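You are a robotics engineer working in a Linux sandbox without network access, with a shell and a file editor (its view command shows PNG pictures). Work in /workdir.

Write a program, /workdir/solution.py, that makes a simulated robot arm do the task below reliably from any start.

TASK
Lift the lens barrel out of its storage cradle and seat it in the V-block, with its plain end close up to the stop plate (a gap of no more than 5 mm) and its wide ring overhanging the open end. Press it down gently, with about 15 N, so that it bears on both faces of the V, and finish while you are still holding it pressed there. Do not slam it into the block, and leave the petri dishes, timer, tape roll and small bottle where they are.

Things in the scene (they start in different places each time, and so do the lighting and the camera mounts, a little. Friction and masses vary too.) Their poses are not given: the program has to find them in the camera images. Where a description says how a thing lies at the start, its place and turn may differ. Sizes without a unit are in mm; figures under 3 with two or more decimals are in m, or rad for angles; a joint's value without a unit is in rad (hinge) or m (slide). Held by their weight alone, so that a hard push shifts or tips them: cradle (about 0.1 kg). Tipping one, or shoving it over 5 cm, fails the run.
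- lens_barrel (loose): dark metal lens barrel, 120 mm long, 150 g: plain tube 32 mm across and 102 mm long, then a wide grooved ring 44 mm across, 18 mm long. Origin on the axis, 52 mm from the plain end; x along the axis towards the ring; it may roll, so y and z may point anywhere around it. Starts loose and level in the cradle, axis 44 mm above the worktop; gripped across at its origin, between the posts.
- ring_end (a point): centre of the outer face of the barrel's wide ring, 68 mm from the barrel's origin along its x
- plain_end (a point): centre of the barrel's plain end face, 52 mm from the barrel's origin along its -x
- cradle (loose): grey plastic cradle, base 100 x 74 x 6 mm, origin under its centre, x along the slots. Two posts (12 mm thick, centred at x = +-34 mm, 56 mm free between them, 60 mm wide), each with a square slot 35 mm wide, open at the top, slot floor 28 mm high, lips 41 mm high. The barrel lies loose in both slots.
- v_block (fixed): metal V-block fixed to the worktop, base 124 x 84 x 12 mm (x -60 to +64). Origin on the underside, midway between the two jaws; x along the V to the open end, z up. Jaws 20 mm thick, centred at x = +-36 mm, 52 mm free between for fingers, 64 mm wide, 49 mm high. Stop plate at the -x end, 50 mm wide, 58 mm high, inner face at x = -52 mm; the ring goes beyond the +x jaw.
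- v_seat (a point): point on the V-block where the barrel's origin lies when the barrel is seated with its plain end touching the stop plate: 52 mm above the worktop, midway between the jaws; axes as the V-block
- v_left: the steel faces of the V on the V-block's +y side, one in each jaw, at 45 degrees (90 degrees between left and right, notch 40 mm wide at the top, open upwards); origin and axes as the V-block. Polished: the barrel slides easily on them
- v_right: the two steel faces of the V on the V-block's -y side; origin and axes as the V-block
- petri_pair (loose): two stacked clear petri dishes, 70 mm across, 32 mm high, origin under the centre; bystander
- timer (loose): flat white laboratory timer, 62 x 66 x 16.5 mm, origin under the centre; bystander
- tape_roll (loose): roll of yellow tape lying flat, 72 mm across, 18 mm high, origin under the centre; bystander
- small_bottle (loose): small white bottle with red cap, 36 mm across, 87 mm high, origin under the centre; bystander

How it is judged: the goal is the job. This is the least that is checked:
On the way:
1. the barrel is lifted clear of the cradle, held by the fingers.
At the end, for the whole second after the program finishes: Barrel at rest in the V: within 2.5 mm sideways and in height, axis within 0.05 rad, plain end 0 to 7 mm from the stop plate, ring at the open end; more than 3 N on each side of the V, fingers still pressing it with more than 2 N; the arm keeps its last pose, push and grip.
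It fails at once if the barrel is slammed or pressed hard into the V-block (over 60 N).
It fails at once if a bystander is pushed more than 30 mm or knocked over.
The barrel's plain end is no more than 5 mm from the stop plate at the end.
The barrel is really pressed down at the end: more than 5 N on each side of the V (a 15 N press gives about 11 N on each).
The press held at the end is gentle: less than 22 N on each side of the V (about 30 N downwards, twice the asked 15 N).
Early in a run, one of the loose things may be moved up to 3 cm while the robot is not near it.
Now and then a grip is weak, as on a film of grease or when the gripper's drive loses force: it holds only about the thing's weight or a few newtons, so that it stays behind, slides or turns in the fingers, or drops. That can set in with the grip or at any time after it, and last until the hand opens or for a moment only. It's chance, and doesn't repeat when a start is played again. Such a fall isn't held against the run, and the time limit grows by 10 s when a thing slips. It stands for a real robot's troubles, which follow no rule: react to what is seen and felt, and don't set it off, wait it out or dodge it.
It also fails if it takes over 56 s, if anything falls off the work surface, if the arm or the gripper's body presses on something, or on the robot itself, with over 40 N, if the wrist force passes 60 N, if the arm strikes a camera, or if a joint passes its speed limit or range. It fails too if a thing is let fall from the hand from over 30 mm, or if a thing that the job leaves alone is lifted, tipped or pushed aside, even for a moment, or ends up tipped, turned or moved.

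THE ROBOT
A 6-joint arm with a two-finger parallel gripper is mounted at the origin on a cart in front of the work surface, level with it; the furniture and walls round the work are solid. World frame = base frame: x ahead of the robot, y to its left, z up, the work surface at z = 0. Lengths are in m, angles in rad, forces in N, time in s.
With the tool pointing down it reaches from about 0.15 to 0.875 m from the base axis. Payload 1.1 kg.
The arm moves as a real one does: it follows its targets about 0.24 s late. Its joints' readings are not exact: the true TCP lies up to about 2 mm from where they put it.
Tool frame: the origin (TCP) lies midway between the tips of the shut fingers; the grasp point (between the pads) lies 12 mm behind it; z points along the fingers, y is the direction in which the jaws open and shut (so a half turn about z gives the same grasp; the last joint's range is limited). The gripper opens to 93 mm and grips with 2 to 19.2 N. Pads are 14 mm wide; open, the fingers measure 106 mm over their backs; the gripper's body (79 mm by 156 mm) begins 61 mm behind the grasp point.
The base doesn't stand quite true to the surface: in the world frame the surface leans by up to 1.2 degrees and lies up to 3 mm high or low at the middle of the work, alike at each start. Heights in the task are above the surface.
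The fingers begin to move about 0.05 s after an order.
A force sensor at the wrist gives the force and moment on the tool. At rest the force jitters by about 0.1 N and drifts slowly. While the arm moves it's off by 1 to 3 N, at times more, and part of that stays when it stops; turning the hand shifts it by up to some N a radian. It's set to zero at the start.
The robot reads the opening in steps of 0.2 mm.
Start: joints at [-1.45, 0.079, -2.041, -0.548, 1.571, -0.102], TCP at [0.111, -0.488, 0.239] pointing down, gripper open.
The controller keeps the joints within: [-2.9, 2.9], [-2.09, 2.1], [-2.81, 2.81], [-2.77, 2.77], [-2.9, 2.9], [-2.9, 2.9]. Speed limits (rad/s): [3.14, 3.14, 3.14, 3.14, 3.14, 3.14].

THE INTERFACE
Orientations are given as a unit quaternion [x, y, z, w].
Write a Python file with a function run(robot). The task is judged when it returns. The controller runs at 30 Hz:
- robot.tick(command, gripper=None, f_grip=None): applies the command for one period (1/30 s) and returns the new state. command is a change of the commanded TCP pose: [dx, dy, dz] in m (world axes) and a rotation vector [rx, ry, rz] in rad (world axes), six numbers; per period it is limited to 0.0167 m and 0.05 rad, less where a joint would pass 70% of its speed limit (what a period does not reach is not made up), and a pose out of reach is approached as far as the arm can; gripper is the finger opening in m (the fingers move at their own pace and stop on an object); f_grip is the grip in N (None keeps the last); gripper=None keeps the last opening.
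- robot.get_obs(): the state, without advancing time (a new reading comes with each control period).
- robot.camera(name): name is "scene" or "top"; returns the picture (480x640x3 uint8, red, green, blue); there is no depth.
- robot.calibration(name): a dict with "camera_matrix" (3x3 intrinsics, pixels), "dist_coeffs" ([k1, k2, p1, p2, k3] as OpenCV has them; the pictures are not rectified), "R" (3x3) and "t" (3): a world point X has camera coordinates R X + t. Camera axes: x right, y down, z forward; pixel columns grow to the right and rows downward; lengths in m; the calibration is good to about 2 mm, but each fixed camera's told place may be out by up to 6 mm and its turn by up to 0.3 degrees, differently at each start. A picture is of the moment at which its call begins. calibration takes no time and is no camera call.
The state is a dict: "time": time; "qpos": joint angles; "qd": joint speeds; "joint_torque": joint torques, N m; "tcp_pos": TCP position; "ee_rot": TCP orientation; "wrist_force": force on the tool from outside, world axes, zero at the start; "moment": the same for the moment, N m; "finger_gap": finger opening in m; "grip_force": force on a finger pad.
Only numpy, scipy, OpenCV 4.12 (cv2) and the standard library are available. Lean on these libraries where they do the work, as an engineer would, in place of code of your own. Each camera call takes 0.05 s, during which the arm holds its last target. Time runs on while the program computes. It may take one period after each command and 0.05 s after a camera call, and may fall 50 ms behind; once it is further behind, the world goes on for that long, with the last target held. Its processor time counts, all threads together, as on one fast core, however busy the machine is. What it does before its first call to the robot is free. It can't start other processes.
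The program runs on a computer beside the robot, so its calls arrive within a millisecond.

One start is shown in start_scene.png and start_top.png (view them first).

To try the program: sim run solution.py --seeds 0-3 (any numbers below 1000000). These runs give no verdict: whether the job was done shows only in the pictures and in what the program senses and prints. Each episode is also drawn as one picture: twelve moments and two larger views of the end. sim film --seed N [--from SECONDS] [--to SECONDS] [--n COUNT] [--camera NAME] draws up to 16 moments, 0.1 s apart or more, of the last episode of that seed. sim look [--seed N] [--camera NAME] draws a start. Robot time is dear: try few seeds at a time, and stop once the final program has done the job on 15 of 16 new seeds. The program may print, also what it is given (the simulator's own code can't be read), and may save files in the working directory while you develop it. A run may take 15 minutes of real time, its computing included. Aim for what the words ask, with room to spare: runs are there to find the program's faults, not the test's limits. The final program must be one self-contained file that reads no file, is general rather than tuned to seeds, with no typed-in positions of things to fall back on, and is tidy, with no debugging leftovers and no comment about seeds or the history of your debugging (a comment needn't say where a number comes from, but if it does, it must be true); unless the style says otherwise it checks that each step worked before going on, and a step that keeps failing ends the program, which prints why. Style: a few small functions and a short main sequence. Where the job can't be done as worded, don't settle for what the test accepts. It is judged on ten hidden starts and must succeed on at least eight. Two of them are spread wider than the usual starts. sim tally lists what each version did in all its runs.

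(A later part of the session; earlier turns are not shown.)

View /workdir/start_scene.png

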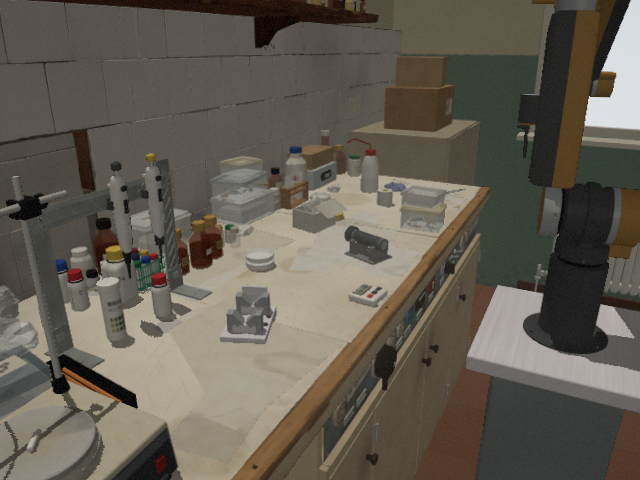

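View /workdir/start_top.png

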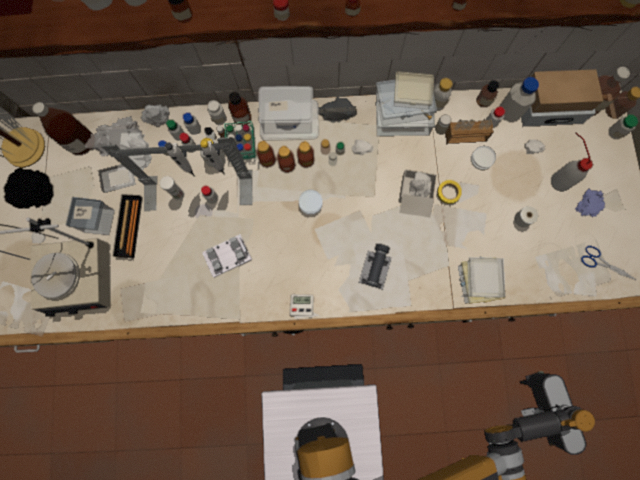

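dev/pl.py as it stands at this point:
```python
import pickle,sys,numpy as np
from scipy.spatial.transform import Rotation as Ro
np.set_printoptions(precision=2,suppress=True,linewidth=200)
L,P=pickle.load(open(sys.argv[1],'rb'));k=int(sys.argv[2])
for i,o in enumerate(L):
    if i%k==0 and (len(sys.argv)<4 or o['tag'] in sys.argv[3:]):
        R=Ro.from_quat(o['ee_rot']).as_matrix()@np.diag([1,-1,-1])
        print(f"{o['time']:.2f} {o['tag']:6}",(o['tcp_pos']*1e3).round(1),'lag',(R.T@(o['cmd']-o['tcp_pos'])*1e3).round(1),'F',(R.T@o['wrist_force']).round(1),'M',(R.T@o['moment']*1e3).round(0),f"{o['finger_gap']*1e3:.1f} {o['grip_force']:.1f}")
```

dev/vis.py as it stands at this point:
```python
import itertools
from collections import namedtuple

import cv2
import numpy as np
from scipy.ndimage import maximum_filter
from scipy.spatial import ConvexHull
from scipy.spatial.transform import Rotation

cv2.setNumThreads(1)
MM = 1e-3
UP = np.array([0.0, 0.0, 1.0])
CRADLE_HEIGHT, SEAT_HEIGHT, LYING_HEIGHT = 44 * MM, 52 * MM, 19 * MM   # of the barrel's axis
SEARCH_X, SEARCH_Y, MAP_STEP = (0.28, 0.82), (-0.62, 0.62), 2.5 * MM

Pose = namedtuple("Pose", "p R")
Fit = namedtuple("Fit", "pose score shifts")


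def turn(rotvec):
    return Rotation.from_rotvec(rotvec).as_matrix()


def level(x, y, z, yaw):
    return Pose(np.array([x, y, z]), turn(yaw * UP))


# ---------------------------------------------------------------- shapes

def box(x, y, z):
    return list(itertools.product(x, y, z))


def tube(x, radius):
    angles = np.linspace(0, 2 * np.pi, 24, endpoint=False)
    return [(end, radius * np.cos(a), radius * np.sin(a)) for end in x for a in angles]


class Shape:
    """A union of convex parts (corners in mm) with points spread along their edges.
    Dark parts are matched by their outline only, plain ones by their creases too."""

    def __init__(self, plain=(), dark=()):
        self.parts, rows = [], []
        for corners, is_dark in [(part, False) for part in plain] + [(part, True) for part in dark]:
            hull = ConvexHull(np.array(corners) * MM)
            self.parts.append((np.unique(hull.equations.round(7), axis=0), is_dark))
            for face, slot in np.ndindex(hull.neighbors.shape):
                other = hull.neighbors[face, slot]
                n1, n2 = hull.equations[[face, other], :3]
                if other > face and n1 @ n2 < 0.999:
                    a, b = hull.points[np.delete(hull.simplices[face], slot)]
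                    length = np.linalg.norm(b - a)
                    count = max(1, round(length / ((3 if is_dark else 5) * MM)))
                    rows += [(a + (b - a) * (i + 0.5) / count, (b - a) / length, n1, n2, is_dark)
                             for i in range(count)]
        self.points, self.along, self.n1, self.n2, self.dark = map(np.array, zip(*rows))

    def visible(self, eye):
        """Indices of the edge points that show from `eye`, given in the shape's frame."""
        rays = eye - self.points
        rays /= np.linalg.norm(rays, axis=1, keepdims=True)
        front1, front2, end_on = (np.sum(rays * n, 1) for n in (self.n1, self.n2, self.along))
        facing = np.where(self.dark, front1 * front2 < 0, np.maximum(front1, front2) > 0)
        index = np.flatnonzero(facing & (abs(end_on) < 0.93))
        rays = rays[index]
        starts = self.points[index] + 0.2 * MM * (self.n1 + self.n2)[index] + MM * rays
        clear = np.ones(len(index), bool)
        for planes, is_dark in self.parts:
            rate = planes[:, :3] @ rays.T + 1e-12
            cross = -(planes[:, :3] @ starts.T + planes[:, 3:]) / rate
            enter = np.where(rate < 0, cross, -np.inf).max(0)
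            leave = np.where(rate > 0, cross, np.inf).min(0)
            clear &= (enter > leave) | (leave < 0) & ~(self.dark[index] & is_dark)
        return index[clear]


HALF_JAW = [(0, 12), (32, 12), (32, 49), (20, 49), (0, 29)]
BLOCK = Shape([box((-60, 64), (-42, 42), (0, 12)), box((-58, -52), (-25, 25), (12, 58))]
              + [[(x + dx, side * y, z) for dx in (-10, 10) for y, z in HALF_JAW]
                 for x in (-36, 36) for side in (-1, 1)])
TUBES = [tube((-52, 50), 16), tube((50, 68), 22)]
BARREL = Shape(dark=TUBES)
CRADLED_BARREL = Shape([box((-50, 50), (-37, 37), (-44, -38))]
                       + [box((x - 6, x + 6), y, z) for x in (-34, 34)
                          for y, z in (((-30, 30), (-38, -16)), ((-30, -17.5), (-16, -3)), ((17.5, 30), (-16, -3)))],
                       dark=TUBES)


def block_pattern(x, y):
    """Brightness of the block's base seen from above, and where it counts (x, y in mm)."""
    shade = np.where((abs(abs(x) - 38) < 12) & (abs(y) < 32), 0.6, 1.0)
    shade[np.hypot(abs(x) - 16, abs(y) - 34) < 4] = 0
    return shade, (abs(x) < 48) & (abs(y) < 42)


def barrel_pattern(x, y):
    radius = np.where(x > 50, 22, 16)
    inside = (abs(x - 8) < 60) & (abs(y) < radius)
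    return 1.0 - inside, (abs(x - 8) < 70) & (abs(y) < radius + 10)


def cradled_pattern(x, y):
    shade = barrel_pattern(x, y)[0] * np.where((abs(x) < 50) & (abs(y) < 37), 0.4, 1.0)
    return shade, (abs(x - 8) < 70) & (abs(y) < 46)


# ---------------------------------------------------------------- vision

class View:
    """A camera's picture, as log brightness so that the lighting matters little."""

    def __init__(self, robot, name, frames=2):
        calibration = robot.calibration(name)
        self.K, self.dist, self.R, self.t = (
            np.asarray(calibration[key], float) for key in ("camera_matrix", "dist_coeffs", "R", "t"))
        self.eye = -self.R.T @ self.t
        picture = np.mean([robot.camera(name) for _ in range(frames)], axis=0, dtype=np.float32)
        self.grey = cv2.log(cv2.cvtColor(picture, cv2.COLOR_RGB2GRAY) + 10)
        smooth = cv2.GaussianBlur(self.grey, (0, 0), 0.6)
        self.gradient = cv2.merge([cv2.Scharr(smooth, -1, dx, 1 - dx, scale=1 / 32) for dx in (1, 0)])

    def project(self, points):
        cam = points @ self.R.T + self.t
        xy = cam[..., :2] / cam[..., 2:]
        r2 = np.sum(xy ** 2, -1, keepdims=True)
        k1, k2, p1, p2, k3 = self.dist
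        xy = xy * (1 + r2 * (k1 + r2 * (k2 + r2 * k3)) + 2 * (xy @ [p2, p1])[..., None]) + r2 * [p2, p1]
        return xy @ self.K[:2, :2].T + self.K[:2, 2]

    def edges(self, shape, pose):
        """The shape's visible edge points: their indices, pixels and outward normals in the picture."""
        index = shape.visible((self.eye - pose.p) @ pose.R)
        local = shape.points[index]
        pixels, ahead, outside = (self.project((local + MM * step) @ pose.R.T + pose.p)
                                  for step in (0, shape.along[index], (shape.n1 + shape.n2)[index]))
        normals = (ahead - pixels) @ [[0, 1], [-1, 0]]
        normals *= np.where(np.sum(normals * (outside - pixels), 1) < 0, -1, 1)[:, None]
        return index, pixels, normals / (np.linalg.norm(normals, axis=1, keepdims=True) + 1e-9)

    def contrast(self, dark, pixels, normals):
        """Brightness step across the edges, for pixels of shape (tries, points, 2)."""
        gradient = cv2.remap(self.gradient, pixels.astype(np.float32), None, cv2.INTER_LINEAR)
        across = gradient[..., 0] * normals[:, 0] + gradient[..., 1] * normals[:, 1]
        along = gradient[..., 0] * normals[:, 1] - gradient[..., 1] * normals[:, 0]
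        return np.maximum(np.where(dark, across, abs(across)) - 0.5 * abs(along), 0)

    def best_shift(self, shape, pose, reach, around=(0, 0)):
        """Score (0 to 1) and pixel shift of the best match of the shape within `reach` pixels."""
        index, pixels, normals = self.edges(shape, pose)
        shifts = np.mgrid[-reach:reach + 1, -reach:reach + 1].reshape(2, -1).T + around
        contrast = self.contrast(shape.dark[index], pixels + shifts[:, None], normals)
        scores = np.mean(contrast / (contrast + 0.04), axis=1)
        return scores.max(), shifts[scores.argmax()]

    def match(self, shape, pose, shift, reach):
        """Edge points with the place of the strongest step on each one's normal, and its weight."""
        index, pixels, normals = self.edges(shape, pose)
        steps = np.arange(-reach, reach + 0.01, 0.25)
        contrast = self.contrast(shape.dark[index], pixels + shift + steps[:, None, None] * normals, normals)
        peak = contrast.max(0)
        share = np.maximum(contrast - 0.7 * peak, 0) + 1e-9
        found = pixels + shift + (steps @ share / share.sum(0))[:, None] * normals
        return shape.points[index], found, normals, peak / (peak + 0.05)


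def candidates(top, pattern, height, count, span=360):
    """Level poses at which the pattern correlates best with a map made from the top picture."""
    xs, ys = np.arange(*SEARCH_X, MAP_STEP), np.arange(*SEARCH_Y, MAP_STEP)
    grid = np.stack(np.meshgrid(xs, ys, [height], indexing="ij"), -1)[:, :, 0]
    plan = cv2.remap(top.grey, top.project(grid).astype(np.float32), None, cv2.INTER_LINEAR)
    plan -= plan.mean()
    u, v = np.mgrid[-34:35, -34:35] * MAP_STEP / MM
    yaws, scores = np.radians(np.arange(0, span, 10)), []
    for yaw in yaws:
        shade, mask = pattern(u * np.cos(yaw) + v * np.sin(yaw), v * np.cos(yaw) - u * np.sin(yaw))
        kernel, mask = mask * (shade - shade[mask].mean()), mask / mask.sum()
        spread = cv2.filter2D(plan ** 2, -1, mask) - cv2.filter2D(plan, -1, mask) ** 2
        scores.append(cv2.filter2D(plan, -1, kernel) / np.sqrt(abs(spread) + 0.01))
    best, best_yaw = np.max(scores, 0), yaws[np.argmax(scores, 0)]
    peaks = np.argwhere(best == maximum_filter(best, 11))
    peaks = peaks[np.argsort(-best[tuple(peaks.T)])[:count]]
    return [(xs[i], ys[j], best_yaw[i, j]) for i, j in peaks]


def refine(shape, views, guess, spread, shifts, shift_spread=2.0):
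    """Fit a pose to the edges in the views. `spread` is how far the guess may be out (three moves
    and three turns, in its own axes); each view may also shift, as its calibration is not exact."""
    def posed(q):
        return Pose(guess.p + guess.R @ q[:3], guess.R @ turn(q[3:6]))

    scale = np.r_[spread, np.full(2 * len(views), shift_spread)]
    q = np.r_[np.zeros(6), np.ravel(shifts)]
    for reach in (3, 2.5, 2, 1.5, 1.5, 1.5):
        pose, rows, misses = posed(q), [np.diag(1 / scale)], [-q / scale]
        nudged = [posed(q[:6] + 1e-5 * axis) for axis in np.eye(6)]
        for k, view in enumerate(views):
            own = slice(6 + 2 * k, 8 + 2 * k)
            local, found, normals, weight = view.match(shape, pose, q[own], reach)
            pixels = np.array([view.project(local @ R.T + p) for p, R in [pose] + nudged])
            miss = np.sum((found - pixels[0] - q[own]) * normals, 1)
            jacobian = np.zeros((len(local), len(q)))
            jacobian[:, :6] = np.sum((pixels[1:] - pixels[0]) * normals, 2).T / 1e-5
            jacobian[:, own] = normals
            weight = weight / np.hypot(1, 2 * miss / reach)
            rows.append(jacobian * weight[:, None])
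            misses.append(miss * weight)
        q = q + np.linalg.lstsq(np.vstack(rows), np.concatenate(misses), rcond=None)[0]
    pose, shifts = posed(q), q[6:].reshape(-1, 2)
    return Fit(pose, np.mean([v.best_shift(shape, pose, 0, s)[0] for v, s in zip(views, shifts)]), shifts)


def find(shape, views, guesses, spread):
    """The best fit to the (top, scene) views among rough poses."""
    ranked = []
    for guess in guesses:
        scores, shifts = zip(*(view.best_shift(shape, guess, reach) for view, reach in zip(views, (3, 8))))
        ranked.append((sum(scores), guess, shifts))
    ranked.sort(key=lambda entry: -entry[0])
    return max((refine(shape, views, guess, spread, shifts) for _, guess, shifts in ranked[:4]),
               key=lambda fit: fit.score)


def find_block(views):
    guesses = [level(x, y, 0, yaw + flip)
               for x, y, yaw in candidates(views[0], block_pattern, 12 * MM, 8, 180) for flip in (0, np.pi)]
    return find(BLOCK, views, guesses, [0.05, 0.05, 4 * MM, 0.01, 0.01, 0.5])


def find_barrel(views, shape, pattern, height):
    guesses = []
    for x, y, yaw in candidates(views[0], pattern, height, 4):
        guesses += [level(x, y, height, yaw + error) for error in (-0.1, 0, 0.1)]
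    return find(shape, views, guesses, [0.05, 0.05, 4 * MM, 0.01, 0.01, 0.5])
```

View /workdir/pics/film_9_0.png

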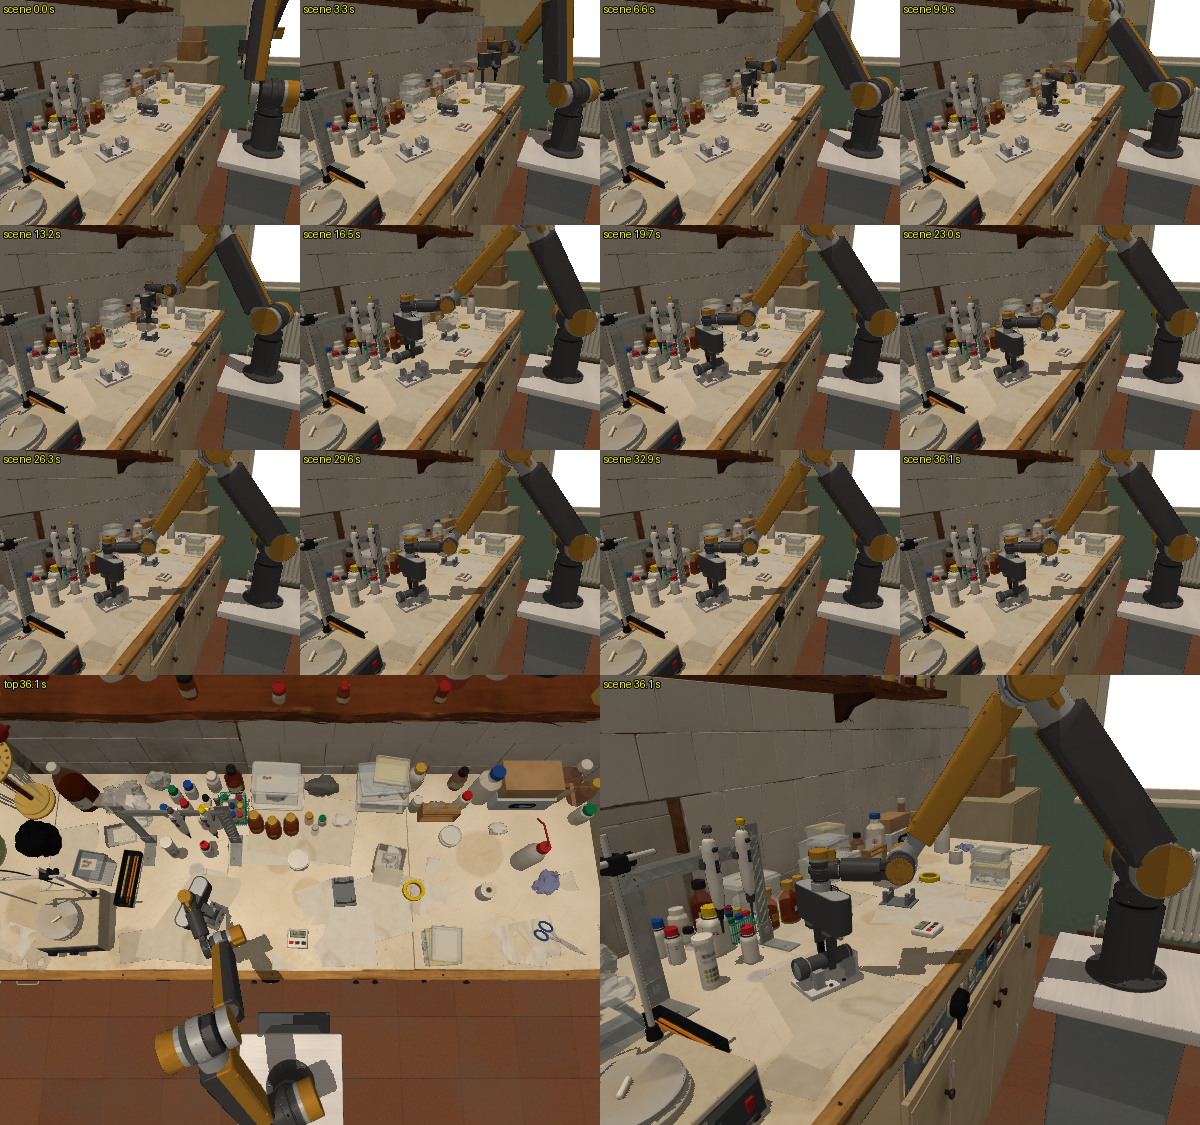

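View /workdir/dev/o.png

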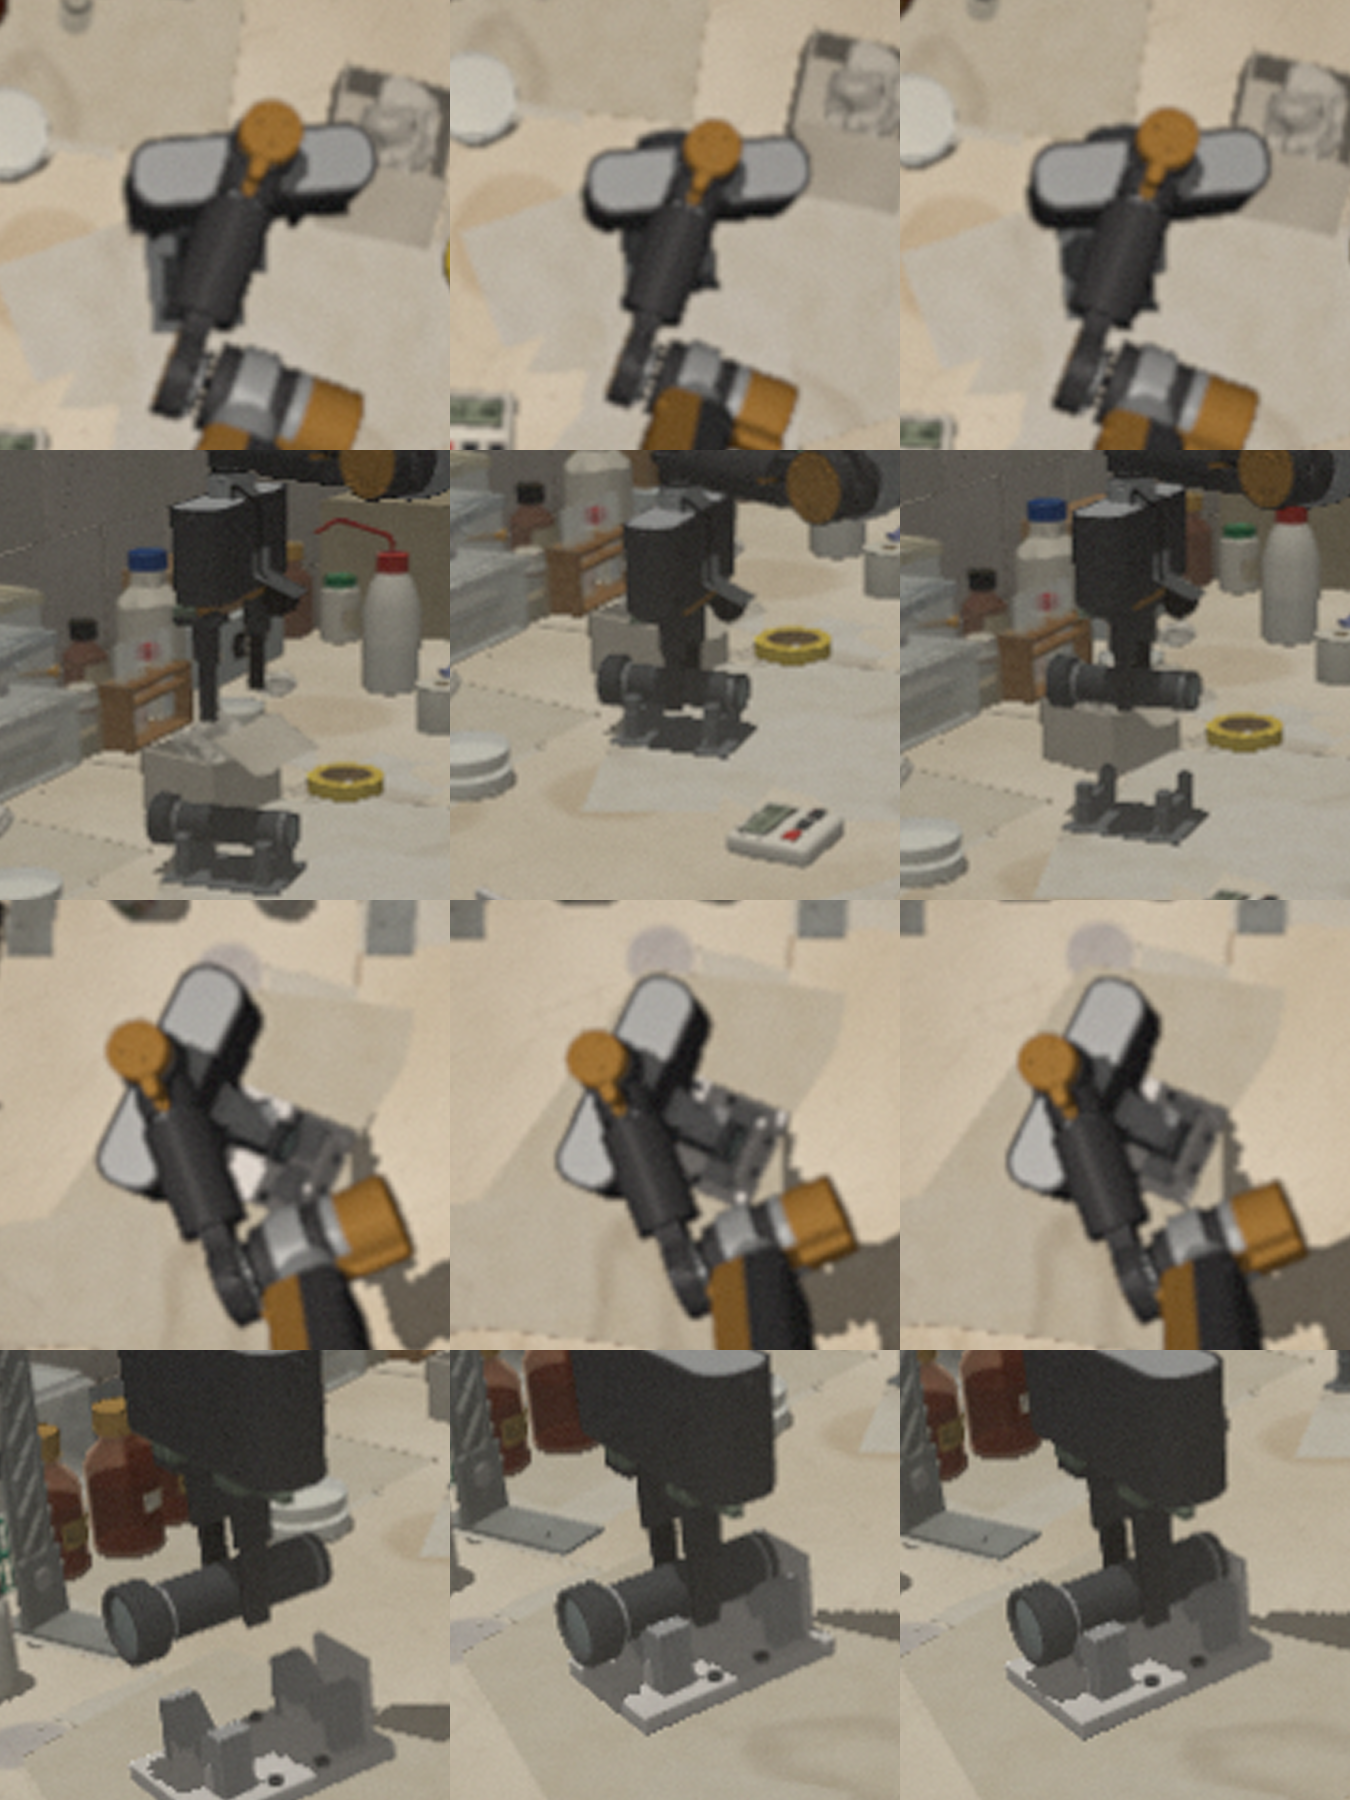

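```bash
cd /workdir; python3 dev/pl.py dev/log_e1.pkl 1 close | sed -n 28,56p; python3 - <<'E'
import pickle,numpy as np
L,P=pickle.load(open('dev/log_e1.pkl','rb'))
for t,o,d in P: print(t,o['qpos'].round(2))
E
```

```text
8.98 close  [ 604.5 -178.6   26.9] lag [ 0.1  0.1 -0.3] F [-1.  -0.4  0.1] M [-3. 19.  5.] 45.4 0.0
9.02 close  [ 604.5 -178.6   26.9] lag [ 0.1  0.1 -0.4] F [-0.7 -0.2  0. ] M [-3. 28. 10.] 44.6 0.0
9.05 close  [ 604.5 -178.6   26.9] lag [ 0.   0.1 -0.4] F [-0.9 -0.4 -0.1] M [ 1. 26. 11.] 43.9 0.0
9.08 close  [ 604.5 -178.6   26.9] lag [ 0.1  0.1 -0.3] F [-1.1 -0.3  0. ] M [-6. 24. 13.] 43.5 0.0
9.12 close  [ 604.5 -178.7   26.9] lag [ 0.1  0.2 -0.3] F [-0.9 -0.6 -0.2] M [-15.  24.   9.] 42.8 0.0
9.15 close  [ 604.5 -178.6   26.9] lag [ 0.   0.1 -0.4] F [-0.8 -0.4 -0. ] M [-4. 23.  9.] 42.3 0.0
9.18 close  [ 604.5 -178.7   26.9] lag [ 0.   0.2 -0.4] F [-1.  -0.4  0. ] M [-6. 22.  9.] 41.6 0.0
9.22 close  [ 604.5 -178.6   26.9] lag [ 0.1  0.1 -0.3] F [-1.  -0.4  0.1] M [65. 42.  5.] 41.1 0.3
9.25 close  [ 604.5 -178.6   26.8] lag [ 0.1  0.1 -0.3] F [-1.   0.5  0.3] M [123.  25.   8.] 40.4 0.4
9.28 close  [ 604.5 -178.6   26.9] lag [ 0.   0.  -0.3] F [-0.9  0.2  0.2] M [74. 47.  8.] 40.0 0.3
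9.32 close  [ 604.6 -178.5   26.9] lag [ 0.   0.  -0.4] F [-0.9  0.3 -0. ] M [108.  35.  -1.] 39.2 0.3
9.35 close  [ 604.5 -178.5   26.9] lag [ 0.   0.  -0.3] F [-0.7  0.2  0.1] M [102.  28.   8.] 38.5 0.3
9.38 close  [ 604.6 -178.5   26.9] lag [-0.  -0.  -0.3] F [-0.7  0.5 -0. ] M [101.  24.  12.] 38.1 0.3
9.42 close  [ 604.6 -178.5   26.9] lag [-0.  -0.1 -0.3] F [-0.8  0.3  0. ] M [101.  18.  10.] 37.4 0.3
9.45 close  [ 604.6 -178.5   26.9] lag [-0.  -0.  -0.3] F [-0.9  0.2  0. ] M [95. 27. 11.] 36.9 0.3
9.48 close  [ 604.6 -178.5   26.9] lag [ 0.  -0.  -0.3] F [-0.8  0.2  0.2] M [89. 24.  8.] 36.2 0.3
9.52 close  [ 604.6 -178.5   26.9] lag [-0.  -0.  -0.4] F [-1.   0.1  0. ] M [98. 20.  2.] 35.7 0.3
9.55 close  [ 604.6 -178.5   26.9] lag [-0.  -0.  -0.3] F [-0.9  0.2  0.2] M [94. 21.  7.] 35.0 0.3
9.58 close  [ 604.6 -178.5   26.9] lag [-0.  -0.  -0.4] F [-0.9  0.2  0.2] M [92. 24. 11.] 34.5 0.3
9.62 close  [ 604.6 -178.4   26.9] lag [-0.  -0.1 -0.3] F [-0.8  0.2  0.2] M [91. 26. 11.] 33.8 0.3
9.65 close  [ 604.6 -178.5   26.9] lag [-0.  -0.1 -0.3] F [-1.  -0.   0.4] M [97. 26.  6.] 33.1 0.3
9.68 close  [ 604.5 -178.5   26.9] lag [ 0.  -0.  -0.3] F [-0.8  0.1  0.1] M [98. 27. 10.] 32.7 0.3
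9.72 close  [ 604.6 -178.5   26.9] lag [-0.  -0.  -0.3] F [-1.1  0.1  0.2] M [104.  35.  14.] 32.0 0.3
9.75 close  [ 604.6 -178.5   26.9] lag [-0.  -0.  -0.4] F [-1.1 -0.2  0.1] M [68.  6.  7.] 31.5 14.4
9.78 close  [ 604.6 -178.5   26.9] lag [-0.  -0.  -0.4] F [-0.9 -0.1 -0. ] M [64. 10.  7.] 31.5 19.2
9.82 close  [ 604.5 -178.5   26.9] lag [ 0.  -0.  -0.3] F [-0.8  0.  -0. ] M [68.  7. 11.] 31.5 19.2
9.85 close  [ 604.6 -178.5   26.9] lag [-0.  -0.  -0.4] F [-0.6 -0.   0.3] M [68. 12. 11.] 31.5 19.2
9.88 close  [ 604.6 -178.5   26.9] lag [ 0.  -0.  -0.3] F [-0.8 -0.2 -0.1] M [64. 12. 10.] 31.5 19.2
9.92 close  [ 604.6 -178.5   26.9] lag [ 0.  -0.  -0.3] F [-0.9 -0.   0.1] M [60.  7.  4.] 31.5 19.2
hover [-0.37  0.52 -1.76 -0.71  1.58 -0.46]
close [-0.37  0.74 -1.79 -0.96  1.58 -0.46]
lift [-0.37  0.59 -1.78 -0.81  1.58 -0.46]
carry [ 0.4   0.56 -1.85 -0.83  1.57 -0.77]
centre [ 0.41  0.69 -1.86 -0.98  1.57 -0.77]
press [ 0.4   0.68 -1.89 -1.    1.57 -0.78]
```

```bash
cd /workdir; python3 - <<'E'
s=open('dev/vis.py').read()
s='''"""Move the lens barrel from its cradle into the V-block and hold it pressed there.

Barrel and block are found by fitting their edges to both cameras. The last millimetres are felt:
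the V centres the barrel, the stop plate is touched, and the press is set with the force sensor.
The grip is checked at each stage, and a barrel that has slipped is gripped anew.
"""
'''+s
s=s.replace('''Pose = namedtuple("Pose", "p R")
Fit = namedtuple("Fit", "pose score shifts")
''','''TIP = 12 * MM               # from the grasp point to the fingertips
HELD_GAP = 31.5 * MM        # finger opening on the tube
GRIP, PRESS, LIGHT_PRESS = 19.2, 15.0, 5.0
CARRY_HEIGHT = 0.14         # even a barrel hanging ring down clears the block
LANDING_GAP = 9 * MM        # from the stop plate, as the barrel comes down
PERIOD = 1 / 30
TRIES = 5

Fit = namedtuple("Fit", "pose score shifts")


class Pose(namedtuple("Pose", "p R")):
    def moved(self, x=0.0, y=0.0, z=0.0):
        return Pose(self.p + self.R @ [x, y, z], self.R)

    def at_height(self, z):
        return Pose(np.r_[self.p[:2], z], self.R)

    def local(self, point):
        return (point - self.p) @ self.R


class StepFailed(Exception):
    pass
''')
s=s.replace('''def level(x, y, z, yaw):
    return Pose(np.array([x, y, z]), turn(yaw * UP))''','''def placed(x, y, z, yaw, pitch=0.0):
    return Pose(np.array([x, y, z]), Rotation.from_euler("ZY", [yaw, pitch]).as_matrix())''')
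a=s.index('def find(shape')
s=s[:a]+'''def best_fit(shape, views, guesses, spread, reach, known_shifts=None):
    """Rank rough poses by how well they match, refine the best few and return the best of those."""
    around, shift_spread = (np.zeros((len(views), 2)), 2.0) if known_shifts is None else (known_shifts, 0.4)
    ranked = []
    for guess in guesses:
        scores, shifts = zip(*(view.best_shift(shape, guess, r, a) for view, r, a in zip(views, reach, around)))
        ranked.append((sum(scores), guess, shifts))
    ranked.sort(key=lambda entry: -entry[0])
    fits = [refine(shape, views, guess, spread, shifts, around, shift_spread) for _, guess, shifts in ranked[:4]]
    return max(fits, key=lambda fit: fit.score)


def look(robot):
    return [View(robot, "top"), View(robot, "scene")]


ON_SURFACE = [0.05, 0.05, 4 * MM, 0.01, 0.01, 0.5]


def find_block(views):
    guesses = [placed(x, y, 0, yaw + flip)
               for x, y, yaw in candidates(views[0], block_pattern, 12 * MM, 8, 180) for flip in (0, np.pi)]
    return best_fit(BLOCK, views, guesses, ON_SURFACE, (3, 8))


def find_cradled(views):
    guesses = [placed(x, y, CRADLE_HEIGHT, yaw + error)
               for x, y, yaw in candidates(views[0], cradled_pattern, CRADLE_HEIGHT, 4) for error in (-0.1, 0, 0.1)]
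    return best_fit(CRADLED_BARREL, views, guesses, ON_SURFACE, (3, 8))


def find_loose(views, block):
    """The barrel on the worktop or resting on something."""
    guesses = []
    for x, y, yaw in candidates(views[0], barrel_pattern, LYING_HEIGHT, 5):
        for height, pitch, flip in itertools.product((LYING_HEIGHT, 35 * MM, SEAT_HEIGHT), (-0.3, 0, 0.3), (0, 1)):
            point = np.array([x, y, LYING_HEIGHT])
            point += (views[0].eye - point) * (height - LYING_HEIGHT) / views[0].eye[2]
            guess = placed(*point + block.pose.p[2] * UP, yaw + flip * np.pi, pitch)
            guesses.append(guess.moved(x=-16 * MM * flip))
    return best_fit(BARREL, views, guesses, [0.05, 0.05, 0.02, 1e-4, 0.3, 0.5], (3, 4), block.shifts)


def find_held(arm, block):
    """The barrel between the fingers, where it may have slid or swung; None if it is not there."""
    if abs(arm.state["finger_gap"] - HELD_GAP) > 15 * MM:
        return None
    hand = arm.pose
    guesses = [Pose(hand.p, hand.R @ turn([0, pitch, 0])).moved(x=slide)
               for pitch in np.radians(np.arange(-20, 101, 10)) for slide in (0, 20 * MM)]
    fit = best_fit(BARREL, [View(arm.robot, "scene")], guesses,
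                   [10 * MM, 3 * MM, 4 * MM, 1e-4, 0.3, 0.01], (6,), block.shifts[1:])
    return fit


# ---------------------------------------------------------------- arm

def bearing(point):
    return turn(np.arctan2(point[1], point[0]) * UP)


class Arm:
    """Works with the hand's pose: origin at the grasp point, x along a held barrel, z up."""

    def __init__(self, robot):
        self.robot, self.state = robot, robot.get_obs()
        self.half_turn = np.eye(3)      # which way round the gripper holds the barrel
        self.offset = np.zeros(3)       # the arm's coordinates less the cameras'
        self.zero = np.zeros(3)
        self.target = self.pose

    @property
    def pose(self):
        R = Rotation.from_quat(self.state["ee_rot"]).as_matrix() @ np.diag([1, -1, -1]) @ self.half_turn
        return Pose(self.state["tcp_pos"] - self.offset, R).moved(z=TIP)

    @property
    def force(self):
        return (self.state["wrist_force"] - self.zero) @ self.target.R

    def step(self, target, gripper=None):
        shift = target.moved(z=-TIP).p - self.target.moved(z=-TIP).p
        spin = Rotation.from_matrix(target.R @ self.target.R.T).as_rotvec()
        self.state, self.target = self.robot.tick(np.r_[shift, spin], gripper, GRIP), target

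    def wait(self, seconds, gripper=None, key="wrist_force"):
        """Hold the target; returns the mean of a reading meanwhile."""
        readings = []
        for _ in range(round(seconds / PERIOD)):
            self.step(self.target, gripper)
            readings.append(self.state[key])
        return np.mean(readings, axis=0)

    def tare(self):
        self.zero = self.wait(0.3)

    def wrist(self, pose):
        """The gripper's turn relative to the arm, as a rotation vector."""
        return Rotation.from_matrix(bearing(pose.p).T @ pose.R @ self.half_turn).as_rotvec()

    def choose_half_turn(self, *poses):
        """Hold the barrel the way round that keeps the last joint furthest from its limits."""
        turns = np.array([abs(self.wrist(pose)[2]) for pose in poses])
        if turns.max() > (np.pi - turns).max() + 0.5:
            self.half_turn = self.half_turn @ turn(np.pi * UP)
            self.target = self.pose

    def move(self, goal, speed=0.35, limit=np.inf, settle=True):
        """Go straight to a pose. Stops and returns False if the force passes `limit`."""
        start, wrist0, wrist1 = self.target, self.wrist(self.target), self.wrist(goal)
        spin = np.linalg.norm(wrist1 - wrist0) + Rotation.from_matrix(bearing(goal.p) @ bearing(start.p).T).magnitude()
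        seconds = max(0.3, 1.5 * np.linalg.norm(goal.p - start.p) / speed, 1.1 * spin)
        count = int(seconds / PERIOD)
        for i in range(1, count + (13 if settle else 1)):
            u = min(i / count, 1.0)
            u = u * u * (3 - 2 * u)
            p = start.p + u * (goal.p - start.p)
            self.step(Pose(p, bearing(p) @ turn(wrist0 + u * (wrist1 - wrist0)) @ self.half_turn))
            if np.linalg.norm(self.force) > limit:
                self.step(self.pose)
                self.wait(0.4)
                return False
        return True

    def comply(self, press, slide=0.0):
        """One period of giving way to the V sideways, pressing down and sliding along it."""
        _, side, up = self.force
        sink = 8 * MM if np.linalg.norm(self.force) < 1.2 and not slide else 0.5 * MM * (press - up)
        self.step(self.target.moved(*PERIOD * np.clip([slide, 0.7 * MM * side, -sink], -8 * MM, 8 * MM)))


# ---------------------------------------------------------------- steps

def during(seconds, complaint):
    """Periods for a control loop; running out of them fails the step."""
    yield from range(round(seconds / PERIOD))
    raise StepFailed(complaint)


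def close_on_barrel(arm):
    """Close until one finger touches, centre the hand on the barrel, then grip.
    Returns how far the hand had to move."""
    rest = arm.wait(0.15, key="moment")
    for gap in np.arange(arm.state["finger_gap"], HELD_GAP - 6 * MM, -1.2 * MM):
        arm.step(arm.target, gap)
        if arm.state["grip_force"] > 0.1:
            break
    off_centre = (arm.state["finger_gap"] - HELD_GAP) / 2
    correction = np.zeros(3)
    if off_centre > MM:
        side = np.sign((arm.wait(0.07, key="moment") - rest) @ arm.target.R[:, 0])
        correction = side * off_centre * arm.target.R[:, 1]
        arm.move(Pose(arm.target.p + correction, arm.target.R))
    arm.wait(0.4, gripper=0.0)
    print('DBG close', arm.state["time"], correction.round(4), arm.state["finger_gap"], arm.state["grip_force"])
    if abs(arm.state["finger_gap"] - HELD_GAP) > 3 * MM:
        raise StepFailed("the fingers did not close on the tube")
    return correction


def pick(arm, block, shape, barrel):
    arm.choose_half_turn(barrel.pose, block.pose)
    grasp = barrel.pose
    arm.move(grasp.at_height(CARRY_HEIGHT))
    _, shift = View(arm.robot, "scene").best_shift(shape, barrel.pose, 8, barrel.shifts[1])
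    print('DBG still', arm.state["time"], shift - barrel.shifts[1])
    if np.any(shift != barrel.shifts[1]):
        raise StepFailed("the barrel has moved")
    arm.wait(0.1, gripper=64 * MM)
    arm.tare()
    if not (arm.move(grasp.moved(z=35 * MM), 0.2, 8, settle=False) and arm.move(grasp, 0.06, 8)):
        raise StepFailed("the fingers met an obstacle")
    correction = close_on_barrel(arm)
    if shape is CRADLED_BARREL:
        arm.offset = arm.offset + correction
        arm.target = arm.pose
    arm.move(arm.target.at_height(CARRY_HEIGHT), 0.15)


def seat(arm, block, held):
    """Let the barrel down into the V, slide it up to the stop plate and press it."""
    seated = block.pose.moved(z=SEAT_HEIGHT)
    landing = seated.moved(*[LANDING_GAP, 0, 0] - held)
    arm.move(landing.moved(z=30 * MM), 0.15, settle=False)
    arm.move(landing.moved(z=8 * MM), 0.05)
    arm.tare()

    def comply(press, slide=0.0):
        arm.comply(press, slide)
        x, _, z = landing.local(arm.pose.p)
        if z < -8 * MM or x < -LANDING_GAP - 10 * MM:
            raise StepFailed("the barrel slides in the fingers")
        return x

    for _ in during(6, "the barrel does not reach the V"):
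        comply(LIGHT_PRESS)
        if arm.force[2] > 3:
            break
    print('DBG touch', arm.state["time"], (landing.local(arm.pose.p) * 1e3).round(1))
    for _ in during(6, "the barrel does not reach the stop plate"):
        stop = comply(LIGHT_PRESS, -6 * MM)
        if arm.force[0] > 4 + 0.4 * max(arm.force[2], 0):
            break
    print('DBG stop', arm.state["time"], (landing.local(arm.pose.p) * 1e3).round(1))
    arm.step(arm.target.moved(x=arm.target.local(arm.pose.p)[0]))
    for _ in during(4, "the barrel does not leave the stop plate"):
        if comply(LIGHT_PRESS, 3 * MM) > stop + MM:
            break
    arm.step(arm.target.moved(x=arm.target.local(arm.pose.p)[0]))
    steady = 0
    for _ in during(8, "the press does not settle"):
        comply(PRESS)
        steady = steady + 1 if abs(arm.force[2] - PRESS) < 1.5 and abs(arm.force[1]) < 2 else 0
        if steady * PERIOD > 0.4:
            break
    f = (arm.wait(1.0) - arm.zero) @ arm.target.R
    print('DBG end', arm.state["time"], (landing.local(arm.pose.p) * 1e3).round(1), 'gap', landing.local(arm.pose.p)[0] - stop, f.round(1))
    fit = best_fit(BARREL, [View(arm.robot, "scene")], [seated], [10 * MM, MM, MM, 1e-4, 0.05, 0.05], (3,), block.shifts[1:])
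    print('DBG seen', dbg(fit, seated))


def dbg(fit, ref):
    return f"{(ref.local(fit.pose.p) * 1e3).round(1)} {Rotation.from_matrix(ref.R.T @ fit.pose.R).as_euler('ZYX', degrees=True).round(1)} s={fit.score:.2f} sh={fit.shifts.round(1).ravel()}"


def run(robot):
    views = look(robot)
    block, barrel = find_block(views), find_cradled(views)
    print('DBG', dbg(block, placed(0, 0, 0, 0)), dbg(barrel, placed(0, 0, 0, 0)))
    arm = Arm(robot)
    for _ in range(3):
        try:
            pick(arm, block, CRADLED_BARREL, barrel)
            break
        except StepFailed as why:
            print(why)
            arm.wait(0.3, gripper=64 * MM)
            arm.move(arm.target.at_height(CARRY_HEIGHT), settle=False)
            arm.move(Pose(np.array([0.25, -0.14, 0.2]), bearing([0.25, -0.14]) @ arm.half_turn))
            barrel = find_cradled(look(robot))
    print('DBG lifted', arm.state["time"], dbg(find_held(arm, block), arm.pose))
    arm.move(block.pose.moved(x=LANDING_GAP).at_height(CARRY_HEIGHT), 0.3)
    held = find_held(arm, block)
    print('DBG above', arm.state["time"], dbg(held, arm.pose))
    seat(arm, block, arm.pose.local(held.pose.p) * [0, 1, 0])
'''
s=s.replace("def refine(shape, views, guess, spread, shifts, shift_spread=2.0):","def refine(shape, views, guess, spread, shifts, expected_shifts, shift_spread):")
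s=s.replace("    q = np.r_[np.zeros(6), np.ravel(shifts)]\n","    q, prior = (np.r_[np.zeros(6), np.ravel(s)] for s in (shifts, expected_shifts))\n").replace("[-q / scale]","[(prior - q) / scale]")
open('solution.py','w').write(s)
E
cat > dev/wrap_tail.py <<'E'

import pickle as _pk, sys as _sys, time as _time
class _Spy:
    def __init__(s,r): s.r=r;s.log=[];s.pics=[];s.cmd=np.zeros(3);s.o=r.get_obs();s.cmd=s.o['tcp_pos'].copy();s.mem={}
    def get_obs(s): return s.r.get_obs()
    def calibration(s,n): return s.r.calibration(n)
    def camera(s,n):
        im=s.r.camera(n);s.pics.append((n,s.o,im));return im
    def tick(s,c,gripper=None,f_grip=None):
        f=_sys._getframe(1);names=[]
        while f: names.append(f.f_code.co_name);f=f.f_back
        tag=[n for n in names if n not in('step','wait','move','comply','tare')][0]
        gripper,f_grip=_inject(s,names,gripper,f_grip)
        s.o=s.r.tick(c,gripper,f_grip);s.cmd=s.cmd+c[:3];s.log.append(dict(s.o,cmd=s.cmd,tag=tag));return s.o
def _inject(s,names,g,f): return g,f
_run=run
def run(robot):
    s=_Spy(robot)
    try: _run(s)
    finally: _pk.dump((s.log,(s.pics,{n:robot.calibration(n) for n in('top','scene')})),open('/workdir/dev/new_%d.pkl'%(_time.time()*1e3),'wb'))
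E
cat > dev/go.sh <<'E'
#!/bin/bash
# usage: go.sh "seeds" [inject file]
cd /workdir; cat solution.py dev/wrap_tail.py $2 > dev/w.py
for s in $1; do sim run dev/w.py --seeds $s | grep -v '^1 run'; mv dev/new_*.pkl dev/L$s.pkl; done
E
chmod +x dev/go.sh; dev/go.sh "1 2 3 5"
```

```text
seed 1: ran (24.55 s, 0.65 s of it while the program computed)
  peaks (forces smoothed over 0.04 s; joint_speed as a share of its limit): {'wrist_N': 17.95, 'joint_speed': 0.23}
  printed:
    DBG [414.1 266.9  -1.3] [110.8  -0.6   0.3] s=0.59 sh=[-0.1  1.6 -0.6  1.3] [ 567.7 -199.6   38.5] [19.8 -0.3  0.2] s=0.69 sh=[-1.   1.1 -0.7  0.7]
    DBG still 3.5833 [0. 0.]
    DBG close 7.9833 [ 0.0009 -0.0025 -0.    ] 0.03149 19.19853776693344
    DBG lifted 9.3833 [ 1.4 -1.8  0.3] [0.2 0.5 0. ] s=0.79 sh=[-0.5  1.3]
    DBG above 12.3833 [4.2 0.1 3.6] [-0.3 -1.9  0. ] s=0.72 sh=[-0.6  1.3]
    DBG touch 15.9833 [-0.2  0.1 -2.9]
    DBG stop 18.25 [-10.6   1.   -3.5]
    DBG end 23.15 [-8.6  0.9 -3.6] gap 0.0020826293571703323 [ 0.3  0.6 13.8]
    DBG seen [ 0.1  0.6 -0.2] [-1.8 -1.4  0. ] s=0.64 sh=[-0.5  1.4]
seed 1 drawn, picture: /workdir/pics/film_10_1.png
seed 2: ran (23.44 s, 1.14 s of it while the program computed)
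  peaks (forces smoothed over 0.04 s; joint_speed as a share of its limit): {'wrist_N': 14.5, 'joint_speed': 0.23}
  printed:
    DBG [509.2 213.1  -5.7] [71.  -0.1  0. ] s=0.52 sh=[-0.4 -1.2  0.4  2.9] [ 617.3 -163.4   36.9] [-21.8  -0.1   0.3] s=0.67 sh=[-0.5 -0.9  1.   3. ]
    DBG still 4.3417 [0. 0.]
    DBG close 8.8417 [-0.0005 -0.0013 -0.    ] 0.03149 19.199927151203156
    DBG lifted 10.2417 [-1.5 -1.9  0.8] [-0.3  0.3 -0. ] s=0.70 sh=[0.5 2.9]
    DBG above 12.7083 [-7.8 -3.8 -0.5] [0.2 0.4 0. ] s=0.75 sh=[0.3 2.9]
    DBG touch 15.875 [ 0.2 -0.3  1.9]
    DBG stop 17.1083 [-4.2 -2.1  0. ]
    DBG end 22.0417 [-1.6 -3.  -0.9] gap 0.002557567758266116 [-2.3  0.6 14.3]
    DBG seen [ 1.5 -0.2 -0.2] [ 1.2 -0.1 -0. ] s=0.69 sh=[0.4 3. ]
seed 2 drawn, picture: /workdir/pics/film_11_2.png
seed 3: stopped at 17.34 s: the program stopped with an error, or used up its computing time (17.34 s, 0.57 s of it while the program computed)
  peaks (forces smoothed over 0.04 s; joint_speed as a share of its limit): {'wrist_N': 20.7, 'joint_speed': 0.33}
  printed:
    Traceback (most recent call last):
      File "/workdir/dev/w.py", line 504, in run
        try: _run(s)
             ~~~~^^^
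      File "/workdir/dev/w.py", line 485, in run
        seat(arm, block, arm.pose.local(held.pose.p) * [0, 1, 0])
        ~~~~^^^^^^^^^^^^^^^^^^^^^^^^^^^^^^^^^^^^^^^^^^^^^^^^^^^^^
      File "/workdir/dev/w.py", line 436, in seat
        comply(LIGHT_PRESS)
        ~~~~~~^^^^^^^^^^^^^
      File "/workdir/dev/w.py", line 432, in comply
        raise StepFailed("the barrel slides in the fingers")
    program.StepFailed: the barrel slides in the fingers
    DBG [600.5  85.6  -1.5] [ 1.101e+02 -1.000e-01  1.000e-01] s=0.62 sh=[ 0.7  1.5 -1.1  1.2] [ 510.9 -111.5   41.1] [10.9  0.1 -0.2] s=0.68 sh=[-0.5  1.1 -0.9 -0. ]
    DBG still 3.575 [0. 0.]
    DBG close 7.775 [ 0.0012 -0.0061  0.    ] 0.03149 19.199261963367462
    DBG lifted 9.1417 [ 0.2 -3.9  5.4] [0.1 0.3 0. ] s=0.81 sh=[-1.  1.]
    DBG above 11.5417 [1.  1.5 5.6] [ 0.4 -2.4 -0. ] s=0.84 sh=[-1.1  1.1]
seed 3 drawn, picture: /workdir/pics/film_12_3.png
seed 5: stopped at 15.97 s: the program stopped with an error, or used up its computing time (15.97 s, 3.08 s of it while the program computed)
  peaks (forces smoothed over 0.04 s; joint_speed as a share of its limit): {'wrist_N': 0.61, 'joint_speed': 0.35}
  printed:
    Traceback (most recent call last):
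      File "/workdir/dev/w.py", line 504, in run
        try: _run(s)
             ~~~~^^^
      File "/workdir/dev/w.py", line 481, in run
        print('DBG lifted', arm.state["time"], dbg(find_held(arm, block), arm.pose))
                                               ~~~^^^^^^^^^^^^^^^^^^^^^^^^^^^^^^^^^
      File "/workdir/dev/w.py", line 463, in dbg
        return f"{(ref.local(fit.pose.p) * 1e3).round(1)} {Rotation.from_matrix(ref.R.T @ fit.pose.R).as_euler('ZYX', degrees=True).round(1)} s={fit.score:.2f} sh={fit.shifts.round(1).ravel()}"
                             ^^^^^^^^
    AttributeError: 'NoneType' object has no attribute 'pose'
    DBG [633.1 192.5  -3.5] [79.6  0.1  0.2] s=0.60 sh=[-0.8  2.5 -1.3  0.8] [ 463.4 -302.    42.3] [-39.9  -0.1   0.1] s=0.67 sh=[-0.5  1.9 -1.  -0.3]
    DBG still 3.8083 [-1. -1.]
    the barrel has moved
    DBG still 8.4083 [-1. -1.]
    the barrel has moved
    DBG still 12.9417 [-1. -1.]
    the barrel has moved
seed 5 drawn, picture: /workdir/pics/film_13_5.png
```

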